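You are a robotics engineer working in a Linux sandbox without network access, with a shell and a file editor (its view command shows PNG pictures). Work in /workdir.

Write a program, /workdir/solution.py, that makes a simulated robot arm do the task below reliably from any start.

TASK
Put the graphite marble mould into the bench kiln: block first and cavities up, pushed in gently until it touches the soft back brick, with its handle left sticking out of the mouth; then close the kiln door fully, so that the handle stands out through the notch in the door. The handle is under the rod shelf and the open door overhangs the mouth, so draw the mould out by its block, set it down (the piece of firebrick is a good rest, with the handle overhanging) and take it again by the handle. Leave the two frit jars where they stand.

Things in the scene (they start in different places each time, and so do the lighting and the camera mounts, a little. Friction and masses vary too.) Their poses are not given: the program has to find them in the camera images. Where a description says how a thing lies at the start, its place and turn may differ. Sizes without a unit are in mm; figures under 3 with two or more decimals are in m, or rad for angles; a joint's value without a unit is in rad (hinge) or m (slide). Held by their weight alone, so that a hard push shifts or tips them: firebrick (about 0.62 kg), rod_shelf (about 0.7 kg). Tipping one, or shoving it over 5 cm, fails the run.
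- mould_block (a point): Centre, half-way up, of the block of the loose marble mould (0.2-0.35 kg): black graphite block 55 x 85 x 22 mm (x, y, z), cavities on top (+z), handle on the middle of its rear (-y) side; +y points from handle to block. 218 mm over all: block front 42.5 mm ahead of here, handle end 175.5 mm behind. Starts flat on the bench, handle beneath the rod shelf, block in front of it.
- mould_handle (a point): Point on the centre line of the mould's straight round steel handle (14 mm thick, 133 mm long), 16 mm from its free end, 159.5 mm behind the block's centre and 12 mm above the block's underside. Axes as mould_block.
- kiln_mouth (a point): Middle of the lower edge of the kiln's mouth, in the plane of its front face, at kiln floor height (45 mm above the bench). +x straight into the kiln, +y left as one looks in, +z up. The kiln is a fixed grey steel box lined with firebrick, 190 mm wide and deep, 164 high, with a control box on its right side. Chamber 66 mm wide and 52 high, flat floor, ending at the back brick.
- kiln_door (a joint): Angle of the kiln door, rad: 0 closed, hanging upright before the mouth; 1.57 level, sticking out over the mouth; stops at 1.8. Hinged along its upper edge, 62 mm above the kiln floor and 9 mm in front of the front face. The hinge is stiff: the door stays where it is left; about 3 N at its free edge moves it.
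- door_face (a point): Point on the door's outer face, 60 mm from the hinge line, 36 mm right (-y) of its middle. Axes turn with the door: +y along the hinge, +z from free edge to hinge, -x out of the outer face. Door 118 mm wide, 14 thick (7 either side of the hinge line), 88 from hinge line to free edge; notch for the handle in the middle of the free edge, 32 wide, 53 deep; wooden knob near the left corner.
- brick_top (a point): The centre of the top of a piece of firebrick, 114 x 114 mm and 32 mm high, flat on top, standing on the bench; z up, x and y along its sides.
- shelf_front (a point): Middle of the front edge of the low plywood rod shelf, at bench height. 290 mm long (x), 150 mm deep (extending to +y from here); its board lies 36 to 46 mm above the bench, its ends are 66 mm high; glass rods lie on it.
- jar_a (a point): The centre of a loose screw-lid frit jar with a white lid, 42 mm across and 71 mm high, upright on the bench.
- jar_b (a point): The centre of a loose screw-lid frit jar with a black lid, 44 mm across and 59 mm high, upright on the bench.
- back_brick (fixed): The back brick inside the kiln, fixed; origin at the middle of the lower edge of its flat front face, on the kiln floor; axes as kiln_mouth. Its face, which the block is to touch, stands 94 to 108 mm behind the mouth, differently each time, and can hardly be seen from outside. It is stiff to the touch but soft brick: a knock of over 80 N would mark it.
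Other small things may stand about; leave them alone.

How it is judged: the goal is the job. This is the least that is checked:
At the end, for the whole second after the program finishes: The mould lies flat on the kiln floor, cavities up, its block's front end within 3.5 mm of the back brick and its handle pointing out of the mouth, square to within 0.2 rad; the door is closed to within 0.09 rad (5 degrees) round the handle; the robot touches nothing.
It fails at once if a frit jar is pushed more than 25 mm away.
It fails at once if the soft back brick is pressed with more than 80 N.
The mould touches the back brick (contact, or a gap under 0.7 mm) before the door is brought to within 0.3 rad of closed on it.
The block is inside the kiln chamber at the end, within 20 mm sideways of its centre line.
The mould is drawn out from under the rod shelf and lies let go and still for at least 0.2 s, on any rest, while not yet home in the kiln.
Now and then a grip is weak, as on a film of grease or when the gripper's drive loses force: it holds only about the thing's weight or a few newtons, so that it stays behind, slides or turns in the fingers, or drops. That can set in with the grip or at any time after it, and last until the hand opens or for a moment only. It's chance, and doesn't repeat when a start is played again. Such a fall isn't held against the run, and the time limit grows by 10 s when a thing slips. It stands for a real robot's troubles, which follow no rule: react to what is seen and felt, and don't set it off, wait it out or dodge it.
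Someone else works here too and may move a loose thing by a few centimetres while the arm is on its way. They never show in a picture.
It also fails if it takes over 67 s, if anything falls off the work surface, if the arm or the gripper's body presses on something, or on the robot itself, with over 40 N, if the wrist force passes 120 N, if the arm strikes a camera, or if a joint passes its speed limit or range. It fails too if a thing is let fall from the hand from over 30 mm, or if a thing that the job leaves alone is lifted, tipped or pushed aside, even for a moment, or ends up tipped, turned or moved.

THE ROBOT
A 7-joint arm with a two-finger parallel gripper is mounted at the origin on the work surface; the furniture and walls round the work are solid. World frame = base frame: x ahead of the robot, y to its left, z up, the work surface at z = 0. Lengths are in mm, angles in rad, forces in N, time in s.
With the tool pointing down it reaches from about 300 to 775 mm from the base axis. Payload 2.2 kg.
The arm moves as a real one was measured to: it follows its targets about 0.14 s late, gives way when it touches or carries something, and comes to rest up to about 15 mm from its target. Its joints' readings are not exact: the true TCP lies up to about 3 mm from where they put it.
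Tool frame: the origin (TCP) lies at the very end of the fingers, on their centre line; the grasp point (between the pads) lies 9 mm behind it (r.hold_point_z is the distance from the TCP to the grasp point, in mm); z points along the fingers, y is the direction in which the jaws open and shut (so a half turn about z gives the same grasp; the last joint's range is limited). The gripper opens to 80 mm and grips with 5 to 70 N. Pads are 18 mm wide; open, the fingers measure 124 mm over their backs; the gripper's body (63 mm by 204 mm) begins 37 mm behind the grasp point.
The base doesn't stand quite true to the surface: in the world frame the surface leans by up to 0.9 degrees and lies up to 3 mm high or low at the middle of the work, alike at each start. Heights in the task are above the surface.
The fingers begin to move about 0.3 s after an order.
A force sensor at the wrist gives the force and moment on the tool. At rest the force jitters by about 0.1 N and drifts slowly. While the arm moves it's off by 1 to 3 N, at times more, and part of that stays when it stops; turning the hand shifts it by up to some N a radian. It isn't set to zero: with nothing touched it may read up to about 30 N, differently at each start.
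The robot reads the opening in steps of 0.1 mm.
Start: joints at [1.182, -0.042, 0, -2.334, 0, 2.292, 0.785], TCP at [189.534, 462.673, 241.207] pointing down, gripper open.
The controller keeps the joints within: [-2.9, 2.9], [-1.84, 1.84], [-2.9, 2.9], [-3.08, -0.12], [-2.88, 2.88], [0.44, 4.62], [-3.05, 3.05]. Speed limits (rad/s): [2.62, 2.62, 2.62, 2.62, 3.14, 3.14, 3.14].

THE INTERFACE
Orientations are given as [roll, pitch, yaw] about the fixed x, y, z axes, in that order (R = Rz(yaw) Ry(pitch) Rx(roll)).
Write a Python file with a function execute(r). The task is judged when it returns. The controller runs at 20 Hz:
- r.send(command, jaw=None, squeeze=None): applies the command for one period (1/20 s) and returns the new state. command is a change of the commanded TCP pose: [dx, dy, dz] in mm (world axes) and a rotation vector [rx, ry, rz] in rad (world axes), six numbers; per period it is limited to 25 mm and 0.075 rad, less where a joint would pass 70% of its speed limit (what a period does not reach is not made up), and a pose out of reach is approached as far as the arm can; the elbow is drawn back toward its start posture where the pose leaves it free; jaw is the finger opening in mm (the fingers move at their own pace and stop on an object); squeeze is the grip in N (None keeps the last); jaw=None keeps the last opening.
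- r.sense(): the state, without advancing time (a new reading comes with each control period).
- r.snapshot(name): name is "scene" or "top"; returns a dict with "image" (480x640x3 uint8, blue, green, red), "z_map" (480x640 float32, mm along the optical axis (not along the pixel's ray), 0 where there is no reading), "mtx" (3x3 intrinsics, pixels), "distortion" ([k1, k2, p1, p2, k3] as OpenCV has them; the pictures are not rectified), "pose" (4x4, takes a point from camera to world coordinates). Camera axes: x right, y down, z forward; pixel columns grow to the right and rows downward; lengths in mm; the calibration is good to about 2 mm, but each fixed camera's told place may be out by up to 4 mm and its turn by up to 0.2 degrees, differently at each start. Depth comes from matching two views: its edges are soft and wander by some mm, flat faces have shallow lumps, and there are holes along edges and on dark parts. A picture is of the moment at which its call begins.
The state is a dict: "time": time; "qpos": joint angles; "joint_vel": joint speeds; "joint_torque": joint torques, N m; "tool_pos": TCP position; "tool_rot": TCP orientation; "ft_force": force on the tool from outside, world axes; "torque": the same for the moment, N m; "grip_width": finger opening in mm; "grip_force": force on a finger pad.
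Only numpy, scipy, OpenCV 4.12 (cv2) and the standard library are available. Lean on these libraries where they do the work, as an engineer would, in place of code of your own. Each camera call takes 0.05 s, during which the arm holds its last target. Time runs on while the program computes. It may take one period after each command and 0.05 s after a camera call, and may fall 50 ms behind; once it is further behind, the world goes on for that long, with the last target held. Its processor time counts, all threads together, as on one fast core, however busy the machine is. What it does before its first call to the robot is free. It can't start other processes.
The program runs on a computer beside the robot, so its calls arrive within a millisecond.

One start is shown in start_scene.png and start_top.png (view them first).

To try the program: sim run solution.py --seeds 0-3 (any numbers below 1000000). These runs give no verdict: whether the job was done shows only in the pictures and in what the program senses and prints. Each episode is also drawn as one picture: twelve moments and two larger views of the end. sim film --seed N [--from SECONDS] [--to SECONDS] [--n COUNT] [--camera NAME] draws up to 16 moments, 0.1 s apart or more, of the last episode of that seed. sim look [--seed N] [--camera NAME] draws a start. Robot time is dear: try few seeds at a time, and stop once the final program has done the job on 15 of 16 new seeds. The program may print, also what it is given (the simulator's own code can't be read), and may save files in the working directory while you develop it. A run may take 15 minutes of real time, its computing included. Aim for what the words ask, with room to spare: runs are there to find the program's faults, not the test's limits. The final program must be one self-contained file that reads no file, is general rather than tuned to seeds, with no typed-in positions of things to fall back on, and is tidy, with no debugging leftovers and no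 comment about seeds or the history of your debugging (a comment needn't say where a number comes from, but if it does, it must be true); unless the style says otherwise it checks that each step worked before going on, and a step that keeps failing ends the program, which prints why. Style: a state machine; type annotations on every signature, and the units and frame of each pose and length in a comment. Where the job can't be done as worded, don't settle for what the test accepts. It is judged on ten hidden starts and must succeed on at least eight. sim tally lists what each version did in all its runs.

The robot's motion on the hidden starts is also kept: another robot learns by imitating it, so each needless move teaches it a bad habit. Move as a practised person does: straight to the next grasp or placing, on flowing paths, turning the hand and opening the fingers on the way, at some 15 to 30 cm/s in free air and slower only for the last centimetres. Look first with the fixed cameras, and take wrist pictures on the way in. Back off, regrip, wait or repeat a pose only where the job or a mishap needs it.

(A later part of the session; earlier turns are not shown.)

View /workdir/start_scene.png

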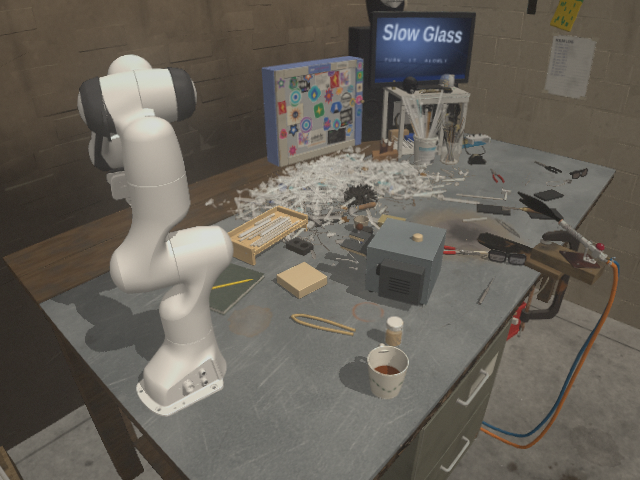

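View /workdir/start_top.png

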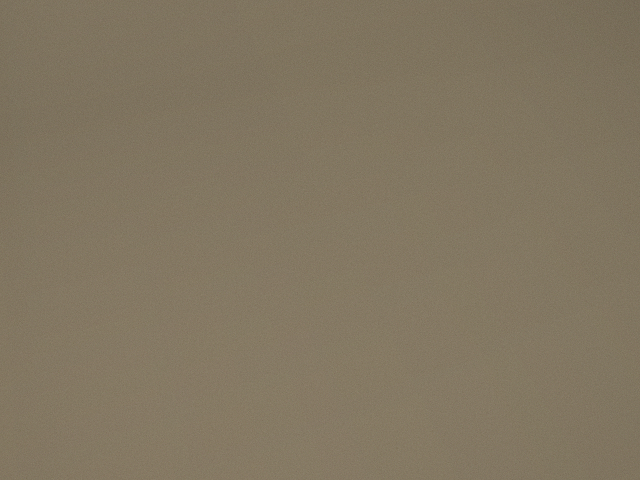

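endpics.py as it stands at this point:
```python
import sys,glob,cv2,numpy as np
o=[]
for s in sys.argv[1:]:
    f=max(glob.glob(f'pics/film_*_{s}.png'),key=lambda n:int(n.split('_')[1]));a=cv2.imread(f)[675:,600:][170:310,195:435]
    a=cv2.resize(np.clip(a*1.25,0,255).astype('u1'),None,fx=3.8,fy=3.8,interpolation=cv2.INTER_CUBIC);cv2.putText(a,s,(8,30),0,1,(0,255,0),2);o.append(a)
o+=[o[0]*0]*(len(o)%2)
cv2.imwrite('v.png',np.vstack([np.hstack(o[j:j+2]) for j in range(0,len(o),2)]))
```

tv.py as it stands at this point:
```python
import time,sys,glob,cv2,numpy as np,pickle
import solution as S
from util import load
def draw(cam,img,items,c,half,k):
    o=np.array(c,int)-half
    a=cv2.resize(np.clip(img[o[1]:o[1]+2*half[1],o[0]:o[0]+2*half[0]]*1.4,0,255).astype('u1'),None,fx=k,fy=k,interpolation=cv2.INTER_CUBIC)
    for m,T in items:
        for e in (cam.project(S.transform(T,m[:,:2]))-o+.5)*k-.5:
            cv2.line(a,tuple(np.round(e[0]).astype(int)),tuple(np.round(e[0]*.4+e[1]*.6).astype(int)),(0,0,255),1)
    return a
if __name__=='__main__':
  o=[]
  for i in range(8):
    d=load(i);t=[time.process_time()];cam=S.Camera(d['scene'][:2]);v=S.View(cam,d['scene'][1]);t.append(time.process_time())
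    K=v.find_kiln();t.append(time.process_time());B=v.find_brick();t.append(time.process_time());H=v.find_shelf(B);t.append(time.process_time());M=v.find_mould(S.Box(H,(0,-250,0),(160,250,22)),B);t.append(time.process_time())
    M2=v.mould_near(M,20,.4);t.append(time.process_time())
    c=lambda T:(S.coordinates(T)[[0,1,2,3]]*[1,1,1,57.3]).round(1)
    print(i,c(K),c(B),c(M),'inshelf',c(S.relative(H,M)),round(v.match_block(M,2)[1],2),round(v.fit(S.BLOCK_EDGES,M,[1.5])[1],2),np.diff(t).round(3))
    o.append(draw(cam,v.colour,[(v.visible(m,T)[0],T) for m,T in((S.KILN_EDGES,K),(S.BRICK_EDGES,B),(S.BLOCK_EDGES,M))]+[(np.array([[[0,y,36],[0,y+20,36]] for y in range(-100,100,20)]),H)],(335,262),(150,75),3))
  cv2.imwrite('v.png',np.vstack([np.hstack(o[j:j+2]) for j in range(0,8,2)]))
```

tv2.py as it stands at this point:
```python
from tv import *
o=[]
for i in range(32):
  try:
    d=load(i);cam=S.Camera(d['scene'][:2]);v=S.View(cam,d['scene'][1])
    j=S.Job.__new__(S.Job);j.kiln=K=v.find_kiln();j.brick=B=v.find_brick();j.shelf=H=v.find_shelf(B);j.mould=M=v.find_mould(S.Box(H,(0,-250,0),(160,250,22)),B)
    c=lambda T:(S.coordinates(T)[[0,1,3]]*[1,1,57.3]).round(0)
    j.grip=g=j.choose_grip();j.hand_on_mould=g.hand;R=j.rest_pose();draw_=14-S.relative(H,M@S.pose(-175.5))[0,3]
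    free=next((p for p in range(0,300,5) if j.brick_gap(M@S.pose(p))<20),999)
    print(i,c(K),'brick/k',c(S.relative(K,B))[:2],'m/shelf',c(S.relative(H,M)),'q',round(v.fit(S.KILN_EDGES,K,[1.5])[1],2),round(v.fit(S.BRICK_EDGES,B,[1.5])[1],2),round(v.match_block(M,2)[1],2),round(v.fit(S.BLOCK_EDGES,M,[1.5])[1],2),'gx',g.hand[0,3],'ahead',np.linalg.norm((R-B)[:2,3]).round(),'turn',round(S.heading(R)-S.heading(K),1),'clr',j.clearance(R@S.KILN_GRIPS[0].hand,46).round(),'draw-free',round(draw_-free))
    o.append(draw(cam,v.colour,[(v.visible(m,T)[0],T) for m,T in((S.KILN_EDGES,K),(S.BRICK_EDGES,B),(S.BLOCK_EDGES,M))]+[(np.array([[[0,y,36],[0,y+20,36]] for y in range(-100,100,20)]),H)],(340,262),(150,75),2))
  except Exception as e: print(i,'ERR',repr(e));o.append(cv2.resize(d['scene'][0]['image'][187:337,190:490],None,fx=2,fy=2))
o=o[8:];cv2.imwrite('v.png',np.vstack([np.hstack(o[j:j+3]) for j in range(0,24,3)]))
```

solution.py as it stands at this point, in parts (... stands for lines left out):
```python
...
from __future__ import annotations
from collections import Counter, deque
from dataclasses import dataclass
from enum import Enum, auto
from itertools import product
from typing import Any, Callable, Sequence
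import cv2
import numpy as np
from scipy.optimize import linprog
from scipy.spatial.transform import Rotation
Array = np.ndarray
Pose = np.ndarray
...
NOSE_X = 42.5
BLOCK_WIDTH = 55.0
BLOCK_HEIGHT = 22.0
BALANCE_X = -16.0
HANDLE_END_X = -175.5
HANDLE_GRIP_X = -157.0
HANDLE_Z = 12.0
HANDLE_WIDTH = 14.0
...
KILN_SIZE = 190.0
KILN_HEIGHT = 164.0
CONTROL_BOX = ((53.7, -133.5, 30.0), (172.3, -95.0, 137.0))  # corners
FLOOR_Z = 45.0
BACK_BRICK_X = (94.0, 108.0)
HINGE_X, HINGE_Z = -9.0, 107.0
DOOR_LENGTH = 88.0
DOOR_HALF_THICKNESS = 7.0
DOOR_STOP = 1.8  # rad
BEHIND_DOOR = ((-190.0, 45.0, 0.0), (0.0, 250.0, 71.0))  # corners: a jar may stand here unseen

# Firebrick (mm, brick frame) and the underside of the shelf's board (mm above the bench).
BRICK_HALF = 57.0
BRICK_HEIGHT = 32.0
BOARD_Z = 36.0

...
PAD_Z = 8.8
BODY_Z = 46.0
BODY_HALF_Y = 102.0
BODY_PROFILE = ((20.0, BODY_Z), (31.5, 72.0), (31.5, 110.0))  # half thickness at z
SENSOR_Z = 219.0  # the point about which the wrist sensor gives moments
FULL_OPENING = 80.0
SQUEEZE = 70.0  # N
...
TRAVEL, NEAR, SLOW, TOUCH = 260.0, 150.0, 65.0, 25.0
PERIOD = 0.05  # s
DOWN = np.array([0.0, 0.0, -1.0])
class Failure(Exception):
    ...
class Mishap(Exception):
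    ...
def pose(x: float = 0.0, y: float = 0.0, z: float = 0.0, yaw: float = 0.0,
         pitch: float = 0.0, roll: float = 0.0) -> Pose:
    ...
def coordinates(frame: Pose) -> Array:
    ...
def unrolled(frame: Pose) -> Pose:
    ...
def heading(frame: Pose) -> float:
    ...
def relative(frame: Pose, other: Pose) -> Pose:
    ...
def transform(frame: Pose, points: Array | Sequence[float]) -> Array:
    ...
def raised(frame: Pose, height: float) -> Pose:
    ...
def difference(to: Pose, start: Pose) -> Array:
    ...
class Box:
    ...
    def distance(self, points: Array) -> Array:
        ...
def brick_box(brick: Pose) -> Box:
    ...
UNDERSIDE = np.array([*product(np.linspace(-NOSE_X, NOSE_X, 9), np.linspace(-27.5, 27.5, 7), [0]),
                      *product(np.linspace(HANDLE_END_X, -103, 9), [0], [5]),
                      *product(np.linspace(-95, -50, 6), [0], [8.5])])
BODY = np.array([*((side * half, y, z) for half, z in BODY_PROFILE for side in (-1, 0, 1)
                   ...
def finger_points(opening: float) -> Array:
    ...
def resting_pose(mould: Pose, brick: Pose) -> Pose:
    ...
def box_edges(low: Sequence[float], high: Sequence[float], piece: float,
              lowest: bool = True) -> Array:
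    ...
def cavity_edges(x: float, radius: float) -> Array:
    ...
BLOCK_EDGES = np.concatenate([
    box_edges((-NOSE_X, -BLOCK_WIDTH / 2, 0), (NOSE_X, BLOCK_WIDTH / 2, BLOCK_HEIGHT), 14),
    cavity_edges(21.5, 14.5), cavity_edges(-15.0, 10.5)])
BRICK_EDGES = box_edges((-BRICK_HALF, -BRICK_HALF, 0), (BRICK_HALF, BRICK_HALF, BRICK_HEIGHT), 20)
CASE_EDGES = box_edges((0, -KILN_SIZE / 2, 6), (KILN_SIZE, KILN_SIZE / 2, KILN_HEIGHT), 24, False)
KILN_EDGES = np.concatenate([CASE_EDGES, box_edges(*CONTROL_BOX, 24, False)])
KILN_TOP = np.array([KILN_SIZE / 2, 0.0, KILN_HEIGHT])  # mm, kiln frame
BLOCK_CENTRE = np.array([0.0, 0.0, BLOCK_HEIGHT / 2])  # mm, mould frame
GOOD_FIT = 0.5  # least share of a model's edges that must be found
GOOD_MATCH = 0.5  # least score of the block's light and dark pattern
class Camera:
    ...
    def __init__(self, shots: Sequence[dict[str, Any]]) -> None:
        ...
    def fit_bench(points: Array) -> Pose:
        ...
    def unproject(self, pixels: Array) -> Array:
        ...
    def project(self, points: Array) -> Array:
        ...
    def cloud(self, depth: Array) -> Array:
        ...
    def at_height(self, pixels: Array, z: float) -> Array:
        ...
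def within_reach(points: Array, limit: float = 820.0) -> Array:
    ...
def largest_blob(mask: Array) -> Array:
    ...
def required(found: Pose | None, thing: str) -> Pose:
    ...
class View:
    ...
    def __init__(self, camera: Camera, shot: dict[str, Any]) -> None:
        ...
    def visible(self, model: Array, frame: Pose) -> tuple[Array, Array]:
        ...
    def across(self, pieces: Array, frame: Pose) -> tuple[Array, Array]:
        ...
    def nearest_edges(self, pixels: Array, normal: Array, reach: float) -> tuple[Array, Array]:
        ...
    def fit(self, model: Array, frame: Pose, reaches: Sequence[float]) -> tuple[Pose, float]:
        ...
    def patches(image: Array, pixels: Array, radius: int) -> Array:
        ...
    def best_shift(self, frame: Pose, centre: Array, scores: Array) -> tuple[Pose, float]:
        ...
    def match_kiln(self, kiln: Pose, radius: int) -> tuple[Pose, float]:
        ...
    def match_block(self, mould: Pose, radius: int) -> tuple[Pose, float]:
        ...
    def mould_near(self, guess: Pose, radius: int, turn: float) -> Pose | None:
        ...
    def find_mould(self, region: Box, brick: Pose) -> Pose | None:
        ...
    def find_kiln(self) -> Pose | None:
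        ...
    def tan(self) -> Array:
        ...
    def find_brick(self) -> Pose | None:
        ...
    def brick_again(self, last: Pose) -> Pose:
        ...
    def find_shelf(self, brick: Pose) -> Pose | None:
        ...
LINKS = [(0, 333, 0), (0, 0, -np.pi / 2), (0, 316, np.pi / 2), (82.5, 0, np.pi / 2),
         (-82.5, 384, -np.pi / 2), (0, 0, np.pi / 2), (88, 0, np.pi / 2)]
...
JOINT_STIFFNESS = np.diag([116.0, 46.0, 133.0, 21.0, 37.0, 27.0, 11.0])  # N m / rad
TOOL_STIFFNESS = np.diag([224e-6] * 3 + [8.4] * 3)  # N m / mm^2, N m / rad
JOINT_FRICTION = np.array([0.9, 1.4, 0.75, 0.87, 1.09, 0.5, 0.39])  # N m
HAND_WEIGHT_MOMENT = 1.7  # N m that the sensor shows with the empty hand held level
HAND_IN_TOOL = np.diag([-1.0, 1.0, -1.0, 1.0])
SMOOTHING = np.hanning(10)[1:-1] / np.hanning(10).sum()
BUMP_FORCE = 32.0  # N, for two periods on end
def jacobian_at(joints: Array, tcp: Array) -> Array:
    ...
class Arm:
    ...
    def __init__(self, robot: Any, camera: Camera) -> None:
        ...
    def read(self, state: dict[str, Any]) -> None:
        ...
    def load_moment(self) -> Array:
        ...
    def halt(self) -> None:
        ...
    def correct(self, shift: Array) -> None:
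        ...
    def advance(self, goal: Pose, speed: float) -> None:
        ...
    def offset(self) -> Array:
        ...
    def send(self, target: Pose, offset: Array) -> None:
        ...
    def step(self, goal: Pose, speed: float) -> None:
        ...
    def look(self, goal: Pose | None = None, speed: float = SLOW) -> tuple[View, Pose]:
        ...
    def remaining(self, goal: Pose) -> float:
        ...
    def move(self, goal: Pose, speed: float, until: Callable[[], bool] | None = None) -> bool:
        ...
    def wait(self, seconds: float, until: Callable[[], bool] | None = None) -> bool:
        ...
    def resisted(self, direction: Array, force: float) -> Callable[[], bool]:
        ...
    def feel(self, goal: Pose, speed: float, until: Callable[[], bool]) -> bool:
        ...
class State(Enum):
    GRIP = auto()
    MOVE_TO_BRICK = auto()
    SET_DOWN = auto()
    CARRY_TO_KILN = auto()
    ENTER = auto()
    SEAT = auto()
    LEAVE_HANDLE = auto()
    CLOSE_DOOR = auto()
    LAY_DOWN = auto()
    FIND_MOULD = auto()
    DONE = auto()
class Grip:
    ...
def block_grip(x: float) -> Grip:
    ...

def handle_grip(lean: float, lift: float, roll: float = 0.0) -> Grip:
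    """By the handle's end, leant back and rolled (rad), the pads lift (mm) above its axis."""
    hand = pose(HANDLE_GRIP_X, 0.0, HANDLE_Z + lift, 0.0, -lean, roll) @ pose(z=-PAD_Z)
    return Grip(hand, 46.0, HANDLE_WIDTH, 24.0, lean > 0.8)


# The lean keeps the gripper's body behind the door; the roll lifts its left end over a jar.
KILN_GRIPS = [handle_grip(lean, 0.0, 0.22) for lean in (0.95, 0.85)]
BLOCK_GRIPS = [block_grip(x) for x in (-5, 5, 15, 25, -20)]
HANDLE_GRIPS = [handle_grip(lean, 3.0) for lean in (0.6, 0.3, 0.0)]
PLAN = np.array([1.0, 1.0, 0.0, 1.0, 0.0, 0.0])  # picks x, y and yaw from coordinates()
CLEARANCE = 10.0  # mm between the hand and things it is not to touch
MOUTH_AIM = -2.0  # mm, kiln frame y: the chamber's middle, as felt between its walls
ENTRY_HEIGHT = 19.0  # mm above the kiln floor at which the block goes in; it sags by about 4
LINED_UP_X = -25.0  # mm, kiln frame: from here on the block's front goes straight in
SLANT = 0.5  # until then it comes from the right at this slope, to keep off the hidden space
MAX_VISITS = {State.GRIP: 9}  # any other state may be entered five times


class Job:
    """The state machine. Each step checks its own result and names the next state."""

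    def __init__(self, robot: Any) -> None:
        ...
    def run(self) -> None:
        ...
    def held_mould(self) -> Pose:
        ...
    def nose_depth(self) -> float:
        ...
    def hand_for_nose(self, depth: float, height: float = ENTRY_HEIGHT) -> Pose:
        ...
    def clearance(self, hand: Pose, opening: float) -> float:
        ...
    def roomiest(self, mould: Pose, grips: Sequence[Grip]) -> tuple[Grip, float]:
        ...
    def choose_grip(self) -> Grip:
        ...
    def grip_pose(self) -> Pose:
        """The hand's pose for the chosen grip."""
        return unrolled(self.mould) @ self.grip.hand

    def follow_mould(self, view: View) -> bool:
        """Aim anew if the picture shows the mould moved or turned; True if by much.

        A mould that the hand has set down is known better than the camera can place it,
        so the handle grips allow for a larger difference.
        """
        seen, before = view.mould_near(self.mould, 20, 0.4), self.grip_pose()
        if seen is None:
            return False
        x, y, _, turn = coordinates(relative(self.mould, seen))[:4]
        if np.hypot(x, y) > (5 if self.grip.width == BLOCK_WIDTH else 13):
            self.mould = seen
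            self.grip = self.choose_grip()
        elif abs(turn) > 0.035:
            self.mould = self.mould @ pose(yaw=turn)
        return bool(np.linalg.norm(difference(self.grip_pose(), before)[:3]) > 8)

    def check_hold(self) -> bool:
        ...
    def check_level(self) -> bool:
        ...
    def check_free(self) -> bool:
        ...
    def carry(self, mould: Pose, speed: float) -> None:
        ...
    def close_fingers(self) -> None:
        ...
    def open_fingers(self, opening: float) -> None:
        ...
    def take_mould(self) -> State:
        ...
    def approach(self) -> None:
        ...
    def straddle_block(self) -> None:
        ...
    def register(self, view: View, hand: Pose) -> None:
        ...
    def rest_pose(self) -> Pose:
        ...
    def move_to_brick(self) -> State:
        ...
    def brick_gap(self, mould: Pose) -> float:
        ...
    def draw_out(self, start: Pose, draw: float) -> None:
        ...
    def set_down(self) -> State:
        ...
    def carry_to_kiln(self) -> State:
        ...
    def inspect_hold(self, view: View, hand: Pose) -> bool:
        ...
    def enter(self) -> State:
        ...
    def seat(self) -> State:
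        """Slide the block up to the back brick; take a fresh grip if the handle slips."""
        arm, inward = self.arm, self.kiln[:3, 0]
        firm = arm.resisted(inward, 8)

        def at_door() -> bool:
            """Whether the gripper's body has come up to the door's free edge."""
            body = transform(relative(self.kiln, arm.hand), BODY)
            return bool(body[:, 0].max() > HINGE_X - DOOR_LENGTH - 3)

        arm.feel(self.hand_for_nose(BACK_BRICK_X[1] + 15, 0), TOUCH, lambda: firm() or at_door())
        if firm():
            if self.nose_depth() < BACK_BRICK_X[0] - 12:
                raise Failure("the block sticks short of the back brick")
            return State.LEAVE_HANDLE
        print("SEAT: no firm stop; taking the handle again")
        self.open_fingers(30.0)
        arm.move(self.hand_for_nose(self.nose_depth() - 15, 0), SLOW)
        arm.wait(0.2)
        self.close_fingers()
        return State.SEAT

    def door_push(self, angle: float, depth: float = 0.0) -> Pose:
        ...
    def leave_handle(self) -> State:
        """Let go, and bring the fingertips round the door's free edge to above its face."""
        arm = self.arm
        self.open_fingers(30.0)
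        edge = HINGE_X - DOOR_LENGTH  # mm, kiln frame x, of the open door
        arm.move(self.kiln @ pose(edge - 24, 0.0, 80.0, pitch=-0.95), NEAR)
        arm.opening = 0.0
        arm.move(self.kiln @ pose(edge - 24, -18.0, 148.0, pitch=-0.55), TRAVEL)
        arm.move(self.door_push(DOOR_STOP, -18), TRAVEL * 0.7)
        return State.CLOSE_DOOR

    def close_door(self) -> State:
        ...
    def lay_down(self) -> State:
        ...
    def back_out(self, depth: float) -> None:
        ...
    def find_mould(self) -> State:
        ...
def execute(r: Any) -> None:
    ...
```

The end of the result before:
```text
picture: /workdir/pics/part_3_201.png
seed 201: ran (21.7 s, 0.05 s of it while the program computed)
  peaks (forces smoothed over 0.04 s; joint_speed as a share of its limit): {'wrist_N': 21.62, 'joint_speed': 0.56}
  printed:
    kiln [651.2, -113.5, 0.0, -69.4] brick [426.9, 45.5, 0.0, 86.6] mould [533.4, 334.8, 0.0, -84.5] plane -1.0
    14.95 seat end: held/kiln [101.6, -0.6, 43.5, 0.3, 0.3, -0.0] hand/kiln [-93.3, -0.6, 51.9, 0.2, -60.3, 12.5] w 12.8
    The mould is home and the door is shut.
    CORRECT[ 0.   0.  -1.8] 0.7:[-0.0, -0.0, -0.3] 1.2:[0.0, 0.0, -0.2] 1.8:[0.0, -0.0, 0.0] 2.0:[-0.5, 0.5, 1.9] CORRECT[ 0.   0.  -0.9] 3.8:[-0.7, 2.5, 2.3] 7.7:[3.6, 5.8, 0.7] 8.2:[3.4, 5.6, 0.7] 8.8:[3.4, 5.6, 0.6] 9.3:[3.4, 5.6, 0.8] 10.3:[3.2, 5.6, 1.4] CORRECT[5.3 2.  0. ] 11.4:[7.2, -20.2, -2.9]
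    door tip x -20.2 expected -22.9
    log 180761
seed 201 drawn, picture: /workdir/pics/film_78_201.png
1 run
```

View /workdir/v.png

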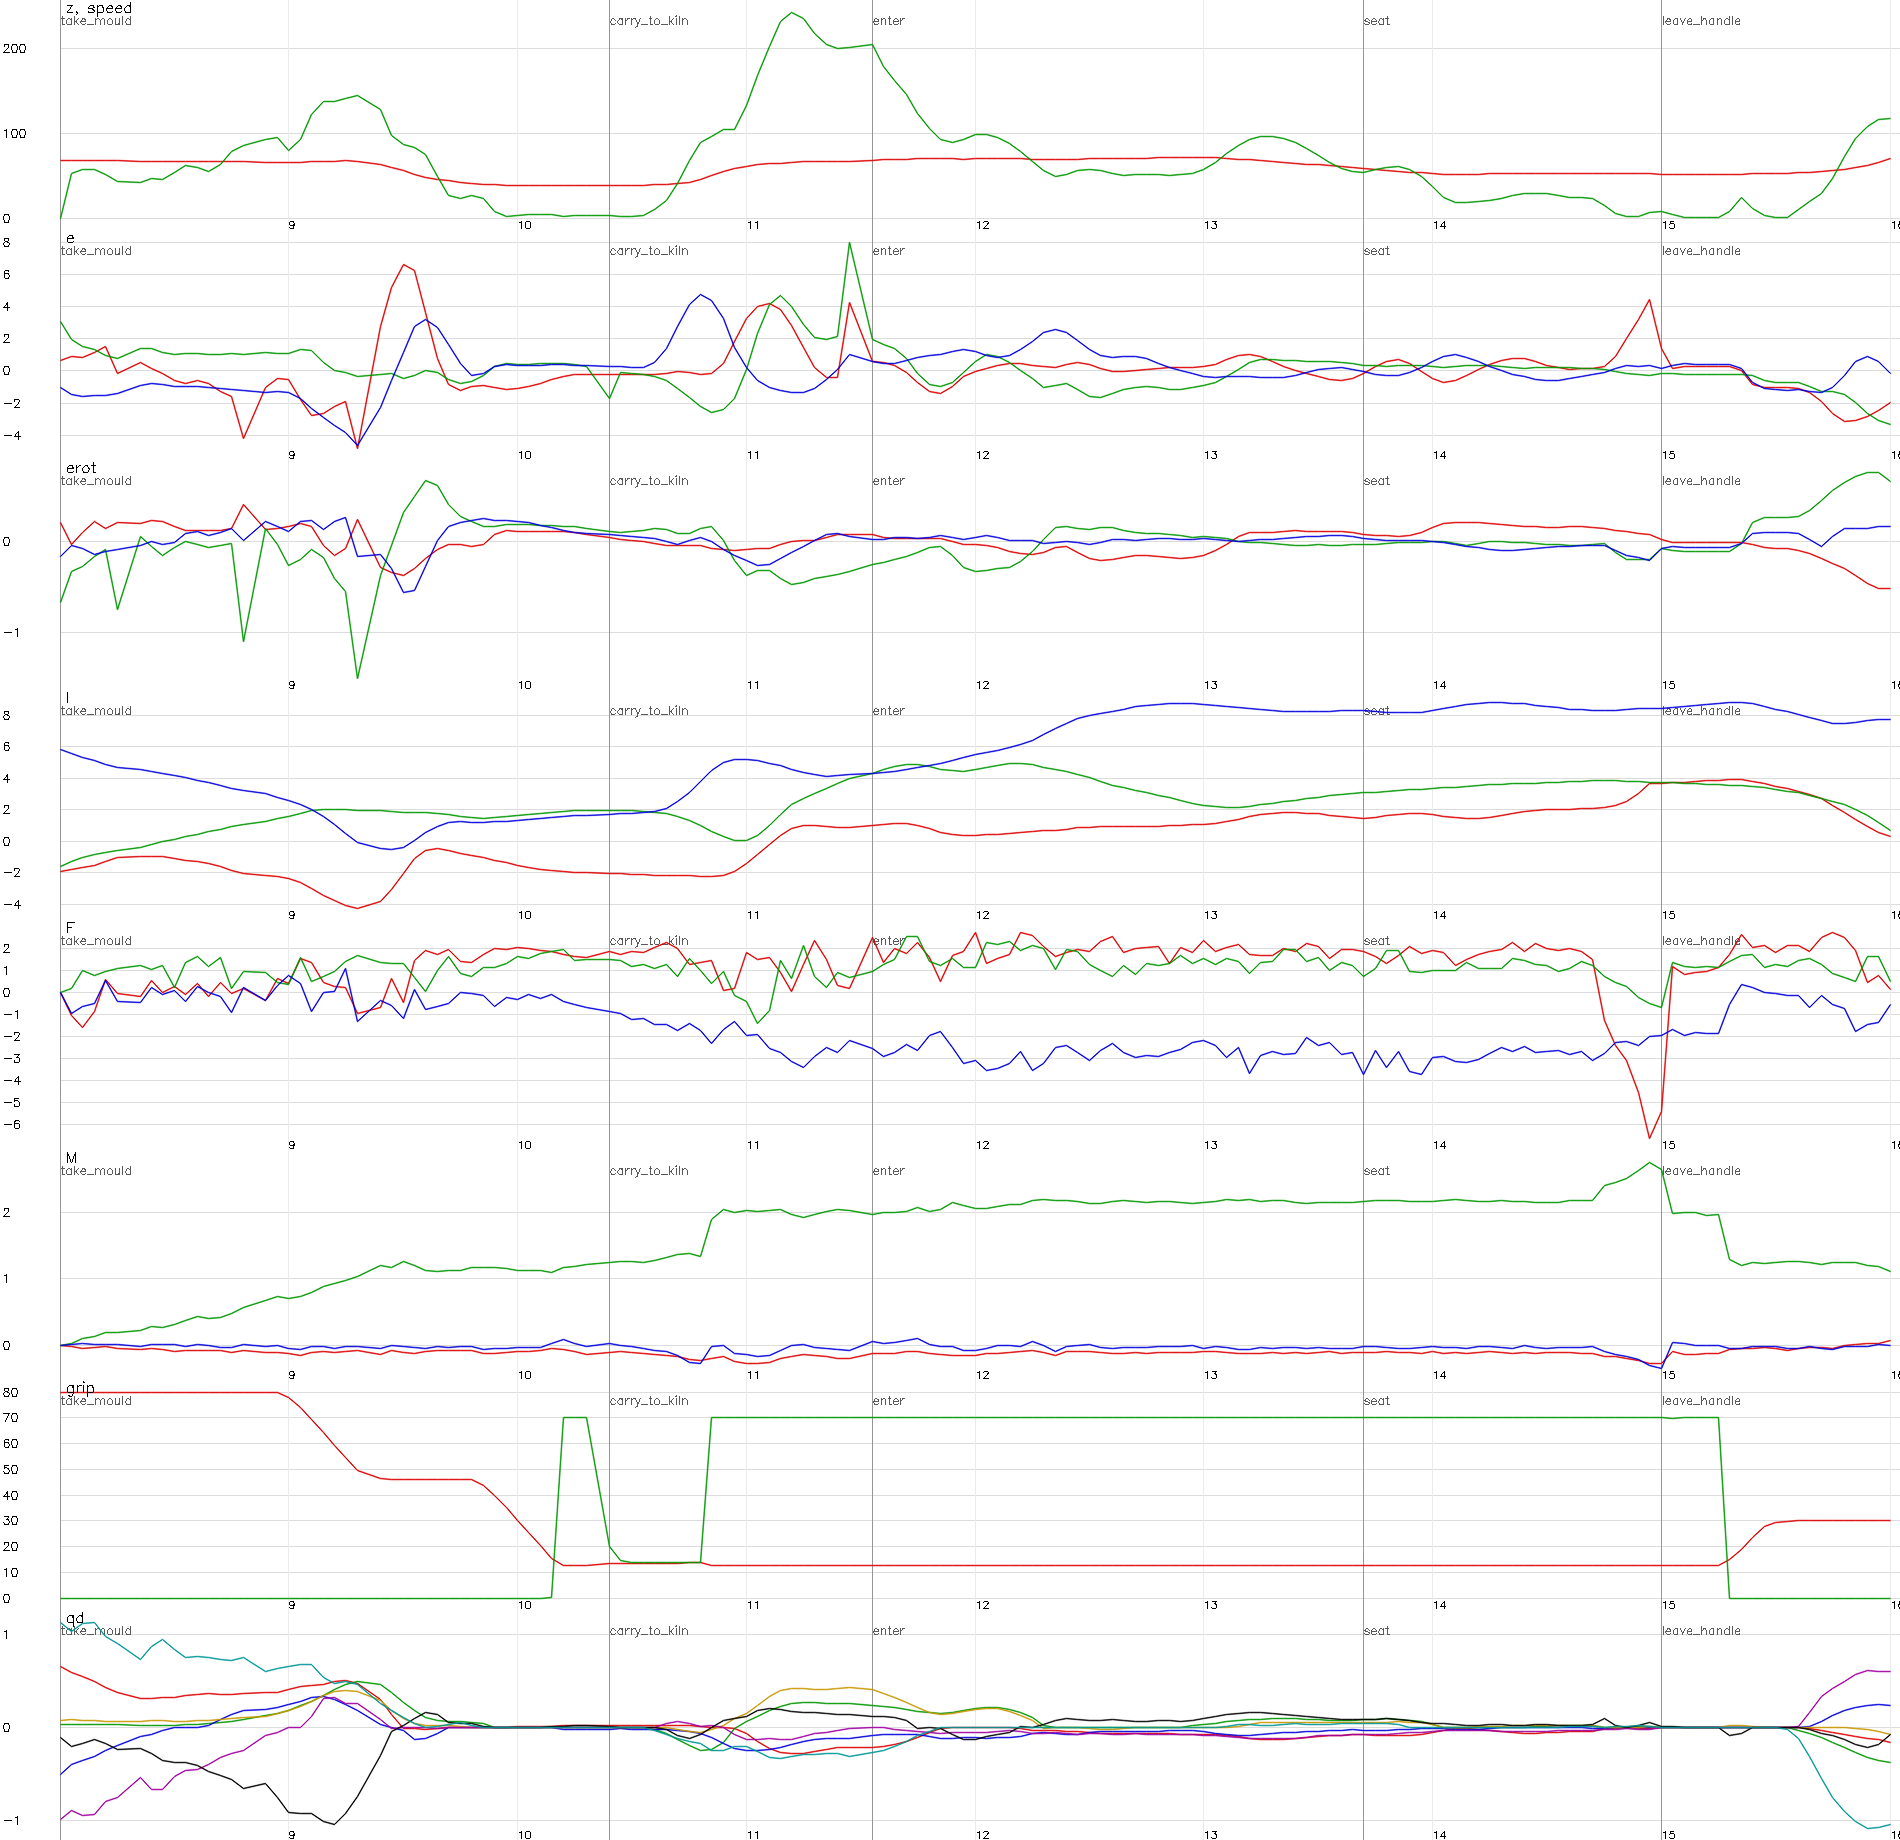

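```bash
cd /workdir && sim run solution.py --seeds 204-207 | grep -v drawn; python3 endpics.py 204 205 206 207; sim tally | tail -3
```

View /workdir/v.png

```text
seed 204: ran (21.34 s, 0.14 s of it while the program computed)
  peaks (forces smoothed over 0.04 s; joint_speed as a share of its limit): {'wrist_N': 17.55, 'joint_speed': 0.51}
  printed:
    The mould is home and the door is shut.
seed 205: ran (25.18 s, 0.28 s of it while the program computed)
  peaks (forces smoothed over 0.04 s; joint_speed as a share of its limit): {'wrist_N': 16.86, 'joint_speed': 0.48}
  printed:
    CARRY_TO_KILN: the handle turned in the fingers
    The mould is home and the door is shut.
seed 206: ran (21.96 s, 0.06 s of it while the program computed)
  peaks (forces smoothed over 0.04 s; joint_speed as a share of its limit): {'wrist_N': 18.5, 'joint_speed': 0.49}
  printed:
    The mould is home and the door is shut.
seed 207: ran (21.87 s, 0.12 s of it while the program computed)
  peaks (forces smoothed over 0.04 s; joint_speed as a share of its limit): {'wrist_N': 18.77, 'joint_speed': 0.58}
  printed:
    The mould is home and the door is shut.
4 run
version 26, dev.py: 1 runs, on seeds 106; peak wrist force 20 N, highest fall 0 mm, largest shift of a thing to be left alone 0 mm
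version 27, solution.py as it stands: 9 runs, on seeds 106,200-207; peak wrist force 21 N, highest fall 0 mm, largest shift of a thing to be left alone 26 mm
version 28, dev.py: 1 runs, on seeds 201; peak wrist force 22 N, highest fall 0 mm, largest shift of a thing to be left alone 0 mm
```

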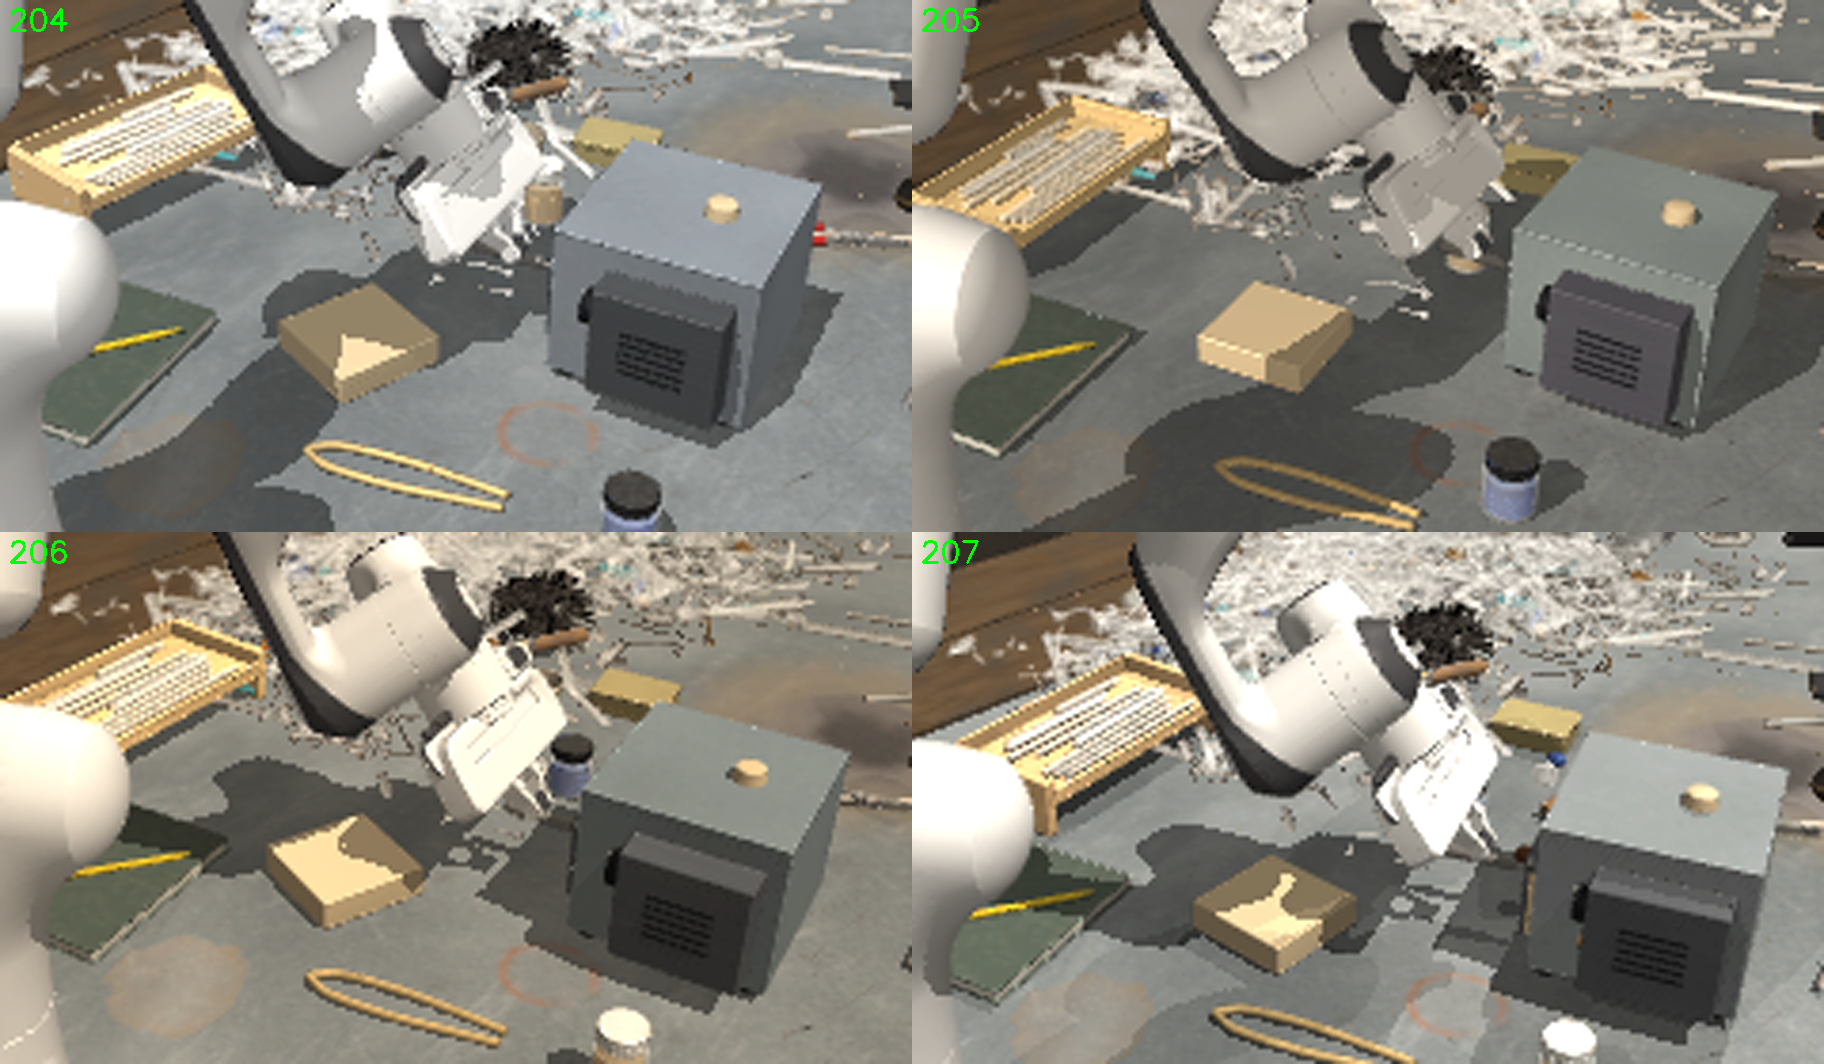

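```bash
cd /workdir && sim film --seed 205 --from 14 --to 21.5 --n 16; python3 - <<'E'
import cv2,glob,os
f=max(glob.glob('pics/part_*_205.png'),key=os.path.getmtime);a=cv2.imread(f);print(f,a.shape)
import numpy as np
h,w=a.shape[0]//4,a.shape[1]//4;o=[]
for i in range(16):
    t=a[i//4*h:(i//4+1)*h,i%4*w:(i%4+1)*w];c=t[int(h*.40):int(h*.60),int(w*.45):int(w*.65)]
    c=cv2.resize(np.clip(c*1.5,0,255).astype('u1'),(470,352),interpolation=cv2.INTER_CUBIC);c[:14,:100]=t[:14,:100];o.append(c)
cv2.imwrite('v.png',np.vstack([np.hstack(o[j:j+4]) for j in range(0,16,4)]))
E
sim look --seed 205 --camera scene
```

View /workdir/v.png

```text
picture: /workdir/pics/part_4_205.png
pics/part_4_205.png (900, 1200, 3)
picture: /workdir/pics/look_3.png
```

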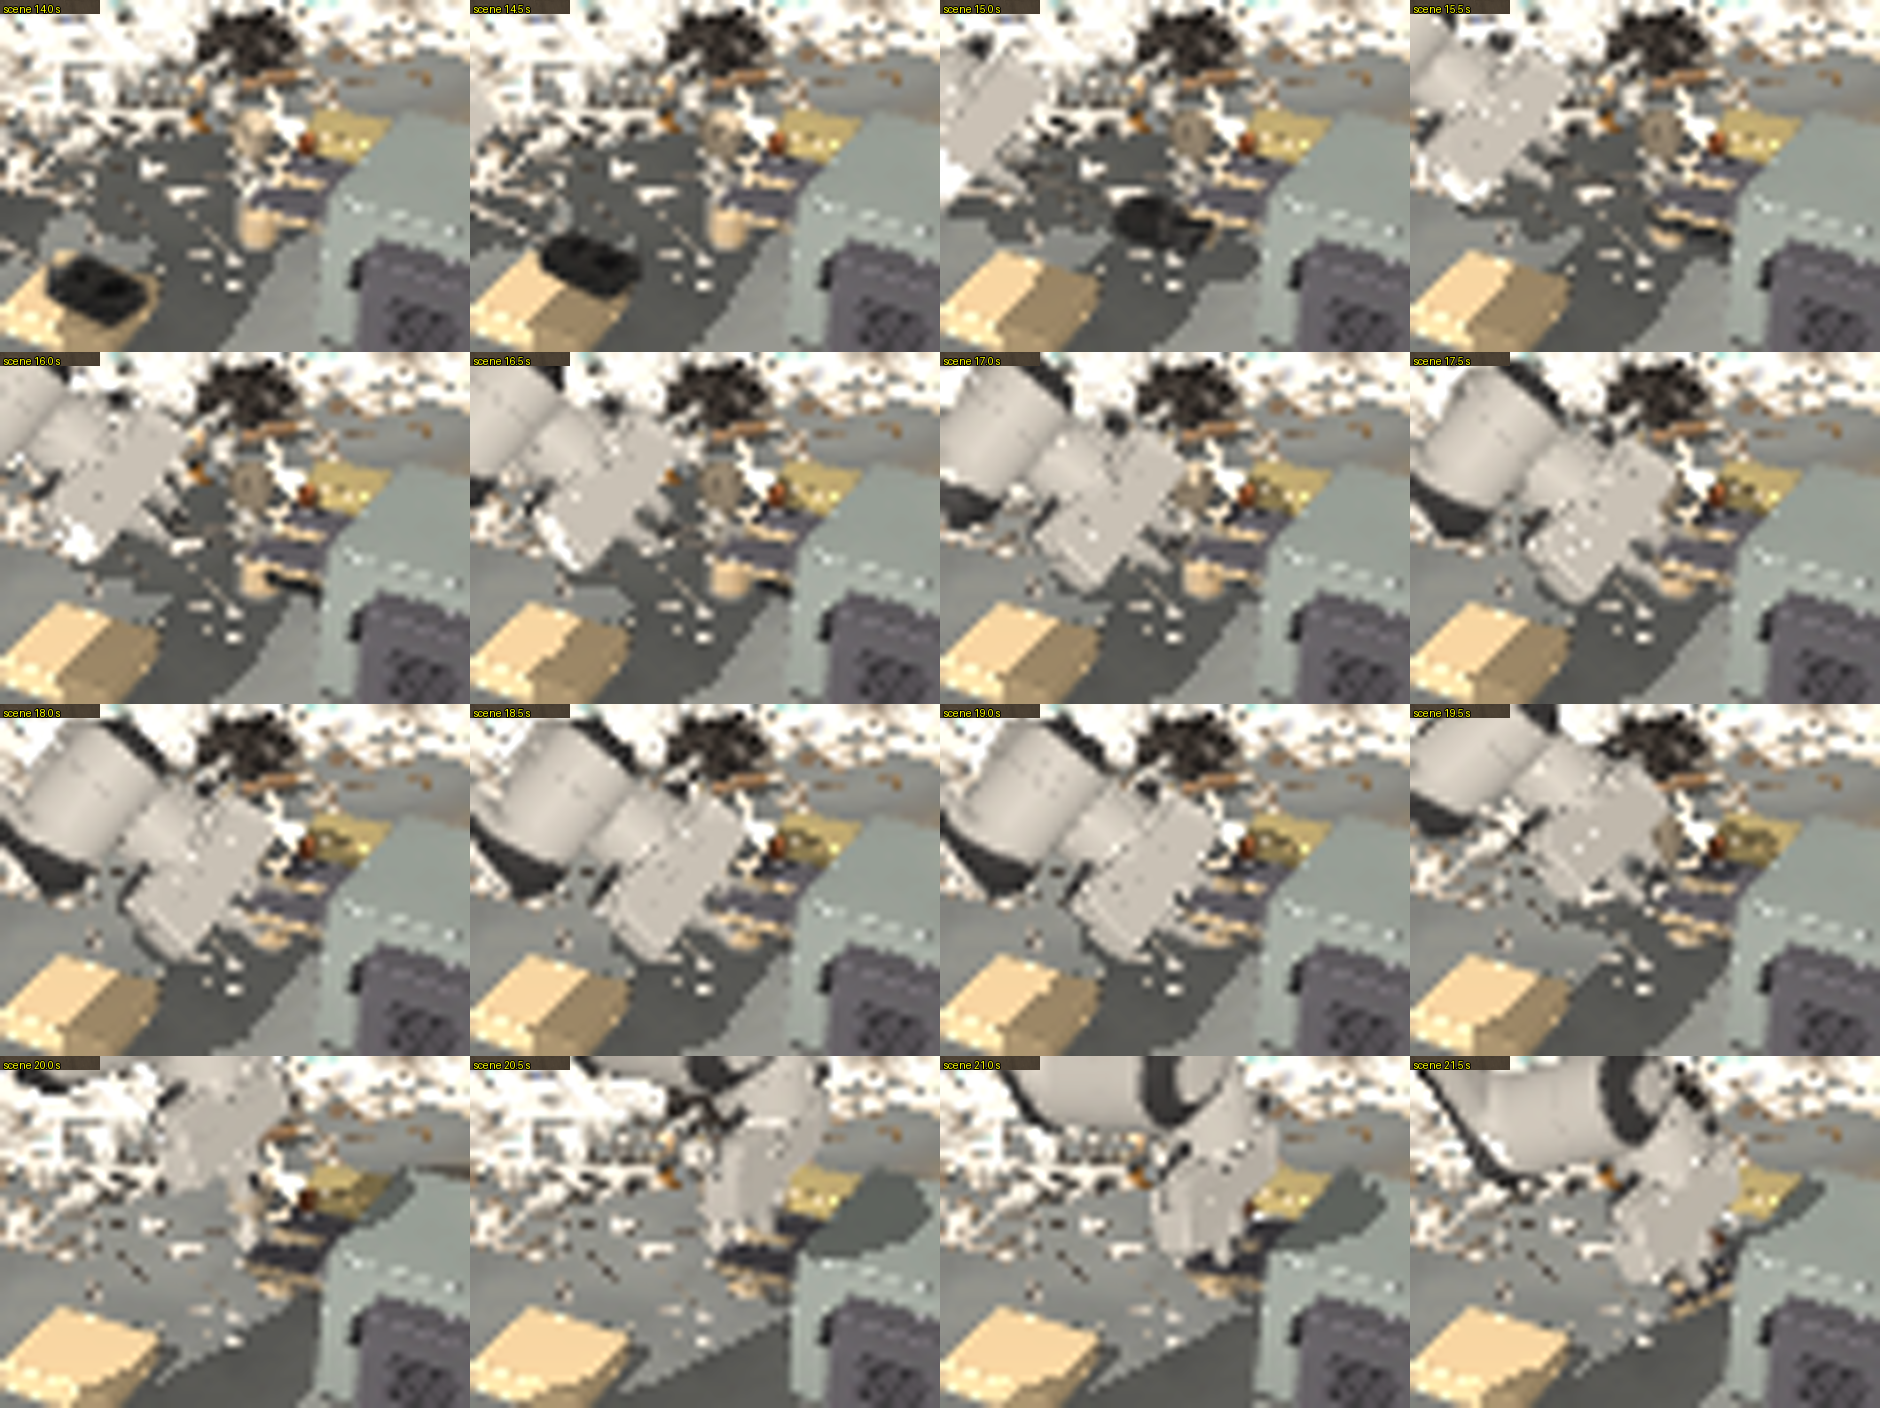

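```bash
cd /workdir && cat probe.py; cat > probe2.py <<'E'
import pickle
def execute(r):
    pickle.dump({'scene':[r.snapshot('scene') for _ in range(2)]},open('data/s205.pkl','wb'))
E
sim run probe2.py --seeds 205 | head -2; cat > z4.py <<'E'
from tv import *
o=[]
for i in (205,28):
    d=load(i);cam=S.Camera(d['scene'][:2]);v=S.View(cam,d['scene'][1]);K=v.find_kiln();print(S.coordinates(K).round(2),cam.bench[2,3])
    k=12;c=cam.project(S.transform(K,[-130,50,35.])).astype(int)-[30,30];a=cv2.resize(np.clip(v.colour[c[1]:c[1]+60,c[0]:c[0]+60]*1.5,0,255).astype('u1'),None,fx=k,fy=k,interpolation=cv2.INTER_CUBIC)
    P=lambda p:((cam.project(S.transform(K,np.array(p,float)))-c+.5)*k).astype(int)
    for x in range(-180,-79,20):
        for y in range(0,101,20):
            cv2.circle(a,tuple(P([x,y,0])),2,(0,0,255),-1)
            if y==0 or x==-180: cv2.putText(a,f'{x},{y}',tuple(P([x,y,0])+3),0,.4,(0,255,255))
    x,y,R,H=eval(sys.argv[1])[len(o)]
    for z in (0,H): cv2.polylines(a,[P([[x+R*np.cos(t),y+R*np.sin(t),z] for t in np.linspace(0,6.28,40)])],True,(0,255,0),1)
    o.append(a)
cv2.imwrite('v.png',np.hstack(o))
E
python3 z4.py "[(-140,55,21,71),(-131,55,22,59)]"
```

View /workdir/v.png

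```text
import numpy as np, pickle, os
def execute(r):
    d={'s':r.sense()}
    d['scene']=[r.snapshot('scene') for i in range(2)]
    k=int(abs(d['s']['ft_force'][0])*1e5)
    pickle.dump(d,open('data/s_%d.pkl'%k,'wb'));print('KEY',k)
seed 205: ran (1.4 s)
  peaks (forces smoothed over 0.04 s; joint_speed as a share of its limit): {'wrist_N': 0.02, 'joint_speed': 0.0}
[ 681.57 -114.38    0.     -1.37   -0.      0.  ] 5.250288907027721
[ 658.75 -100.79    0.     -1.44   -0.      0.  ] 3.288507916817846
```

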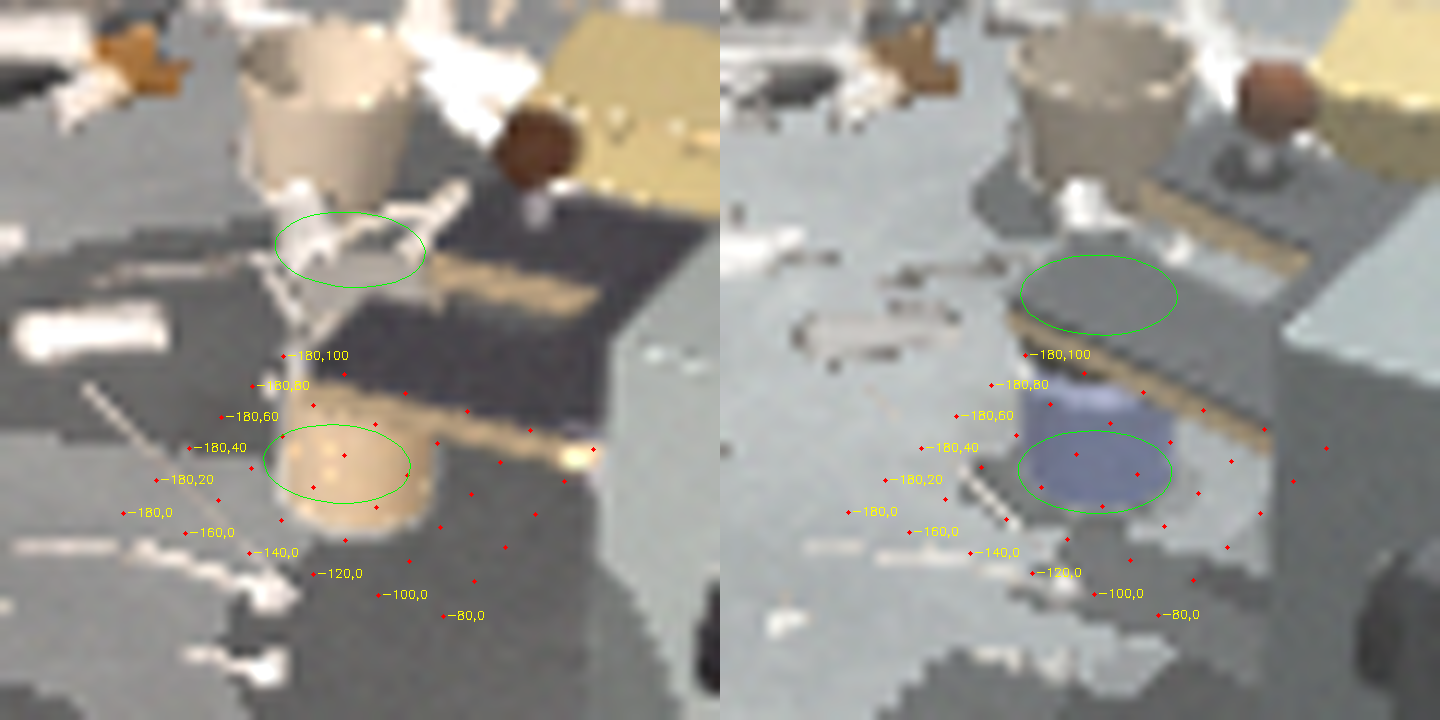

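```bash
cd /workdir && cp solution.py sol_v27.py && cat > e5.py <<'E'
exec(open('ed.py').read())
rep("BEHIND_DOOR = ((-190.0, 45.0, 0.0), (0.0, 250.0, 71.0))  # corners: a jar may stand here unseen",
    "BEHIND_DOOR = ((-190.0, 20.0, 0.0), (0.0, 250.0, 71.0))  # corners: a jar may stand here unseen")
rep("24.0, lean > 0.8)","24.0, lean > 0.7)")
rep('''# The lean keeps the gripper's body behind the door; the roll lifts its left end over a jar.
KILN_GRIPS = [handle_grip(lean, 0.0, 0.22) for lean in (0.95, 0.85)]
''','''# Leant just enough to keep the gripper's body behind the open door, and rolled so that its
# left end passes over a jar.
KILN_ROLL = 0.26  # rad
KILN_GRIPS = [handle_grip(lean, 0.0, KILN_ROLL) for lean in (0.8, 0.73)]
''')
rep("LINED_UP_X = -25.0","LINED_UP_X = -20.0")
rep("SLANT = 0.5  #","SLANT = 0.55  #")
rep('''        A mould that the hand has set down is known better than the camera can place it,
        so the handle grips allow for a larger difference.
''','''        Sideways, a mould that the hand has set down is known better than the camera can
        place it, so the handle grips allow for a larger difference.
''')
rep('''        elif abs(turn) > 0.035:
            self.mould = self.mould @ pose(yaw=turn)
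''','''        else:
            self.mould = self.mould @ pose(x, yaw=turn if abs(turn) > 0.035 else 0.0)
''')
rep("HINGE_X - DOOR_LENGTH - 3)","HINGE_X - DOOR_LENGTH - 1)")
rep('''        self.open_fingers(30.0)
        edge''','''        self.open_fingers(26.0)
        edge''')
rep('''            return State.LEAVE_HANDLE
        print("SEAT: no firm stop; taking the handle again")
        self.open_fingers(30.0)''','''            return State.LEAVE_HANDLE
        print("SEAT: no firm stop; taking the handle again")
        self.open_fingers(26.0)''')
rep("pose(edge - 24, 0.0, 80.0, pitch=-0.95), NEAR)","pose(edge - 24, -7.0, 80.0, 0.0, -0.8, KILN_ROLL), NEAR)")
rep("pose(edge - 24, -18.0, 148.0, pitch=-0.55)","pose(edge - 24, -22.0, 148.0, pitch=-0.5)")
save()
E
python3 e5.py; awk 'length>100{print FILENAME": "FNR}' solution.py; python3 - <<'E'
import solution as S,numpy as np
for g in S.KILN_GRIPS:
    H=S.pose(108-42.5,-2,45)@g.hand;b=S.transform(H,S.BODY);print(H[:3,3].round(1),'front',b[:,0].max().round(1),'left low',b[b[:,1]>10][:,2].min().round(1),'lowest',b[:,2].min().round(1))
E
python3 tv2.py | awk '{print $1,$(NF-8),$(NF-7),$(NF-6),$(NF-5),$(NF-4),$(NF-3),$(NF-2)}' | sort -k8 -n | head -5; cat solution.py harness.txt > dev.py; sim run dev.py --seeds 205; sim tally | tail -2
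```

```text
[-85.2  -0.4  51.1] front -104.3 left low 72.6 lowest 42.0
[-85.6  -0.3  50.7] front -101.4 left low 75.3 lowest 44.7
11 -5.0 ahead 20.0 turn 0.0 clr 13.0
6 -5.0 ahead 20.0 turn 0.0 clr 23.0
15 -5.0 ahead 20.0 turn 0.0 clr 28.0
0 -5.0 ahead 20.0 turn 0.0 clr 29.0
1 -5.0 ahead 20.0 turn 0.0 clr 29.0
seed 205: ran (25.77 s, 0.22 s of it while the program computed)
  peaks (forces smoothed over 0.04 s; joint_speed as a share of its limit): {'wrist_N': 16.85, 'joint_speed': 0.49}
  printed:
    kiln [681.6, -114.4, 0.0, -78.7] brick [468.5, 57.0, 0.0, 13.8] mould [521.1, 325.4, 0.0, -73.2] plane 5.3
     8.10 find_mould end: held/kiln [-146.7, -177.3, 148.8, 0.3, -0.1, 0.5] hand/kiln [-195.1, -177.6, 150.9, 0.3, 0.1, 0.7] w 80.0
    CARRY_TO_KILN: the handle turned in the fingers
    11.77 lay_down end: held/kiln [-153.4, -168.8, 51.3, 0.6, 0.1, 0.2] hand/kiln [-345.4, -169.4, 58.2, 0.6, -45.9, 15.4] w 0.4
    12.77 find_mould end: held/kiln [-156.3, -169.6, 80.1, 0.7, 0.3, 0.2] hand/kiln [-348.3, -170.4, 87.7, 0.6, -45.7, 15.4] w 36.0
    18.87 seat end: held/kiln [100.1, -1.2, 45.2, 0.1, 0.2, 0.1] hand/kiln [-92.7, -0.1, 52.4, 0.1, -45.8, 15.0] w 12.9
    The mould is home and the door is shut.
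    CORRECT[-0.  -0.   3.8] 0.7:[-0.2, -0.0, 1.1] 1.2:[0.0, 0.0, 0.9] 1.9:[0.0, 0.0, 1.1] CORRECT[-0.  -0.   0.2] 3.8:None 8.7:[0.1, 0.1, 0.0] 9.3:[0.1, 0.2, 0.2] 10.0:[0.2, 0.2, 1.0] 11.0:[-0.7, -1.4, 0.9] CORRECT[-1.4 -0.3 -0. ] 13.4:[0.0, 0.1, 0.3] 14.4:[-0.3, -0.7, 0.6] CORRECT[-0.7 -0.  -0. ] 15.5:[2.9, -4.1, 0.1]
    door tip x -16.8 expected -22.9
    log 748947
seed 205 drawn, picture: /workdir/pics/film_84_205.png
1 run
version 30, dev.py: 1 runs, on seeds 205; peak wrist force 17 N, highest fall 0 mm, largest shift of a thing to be left alone 23 mm
The program as it stands hasn't run.
```

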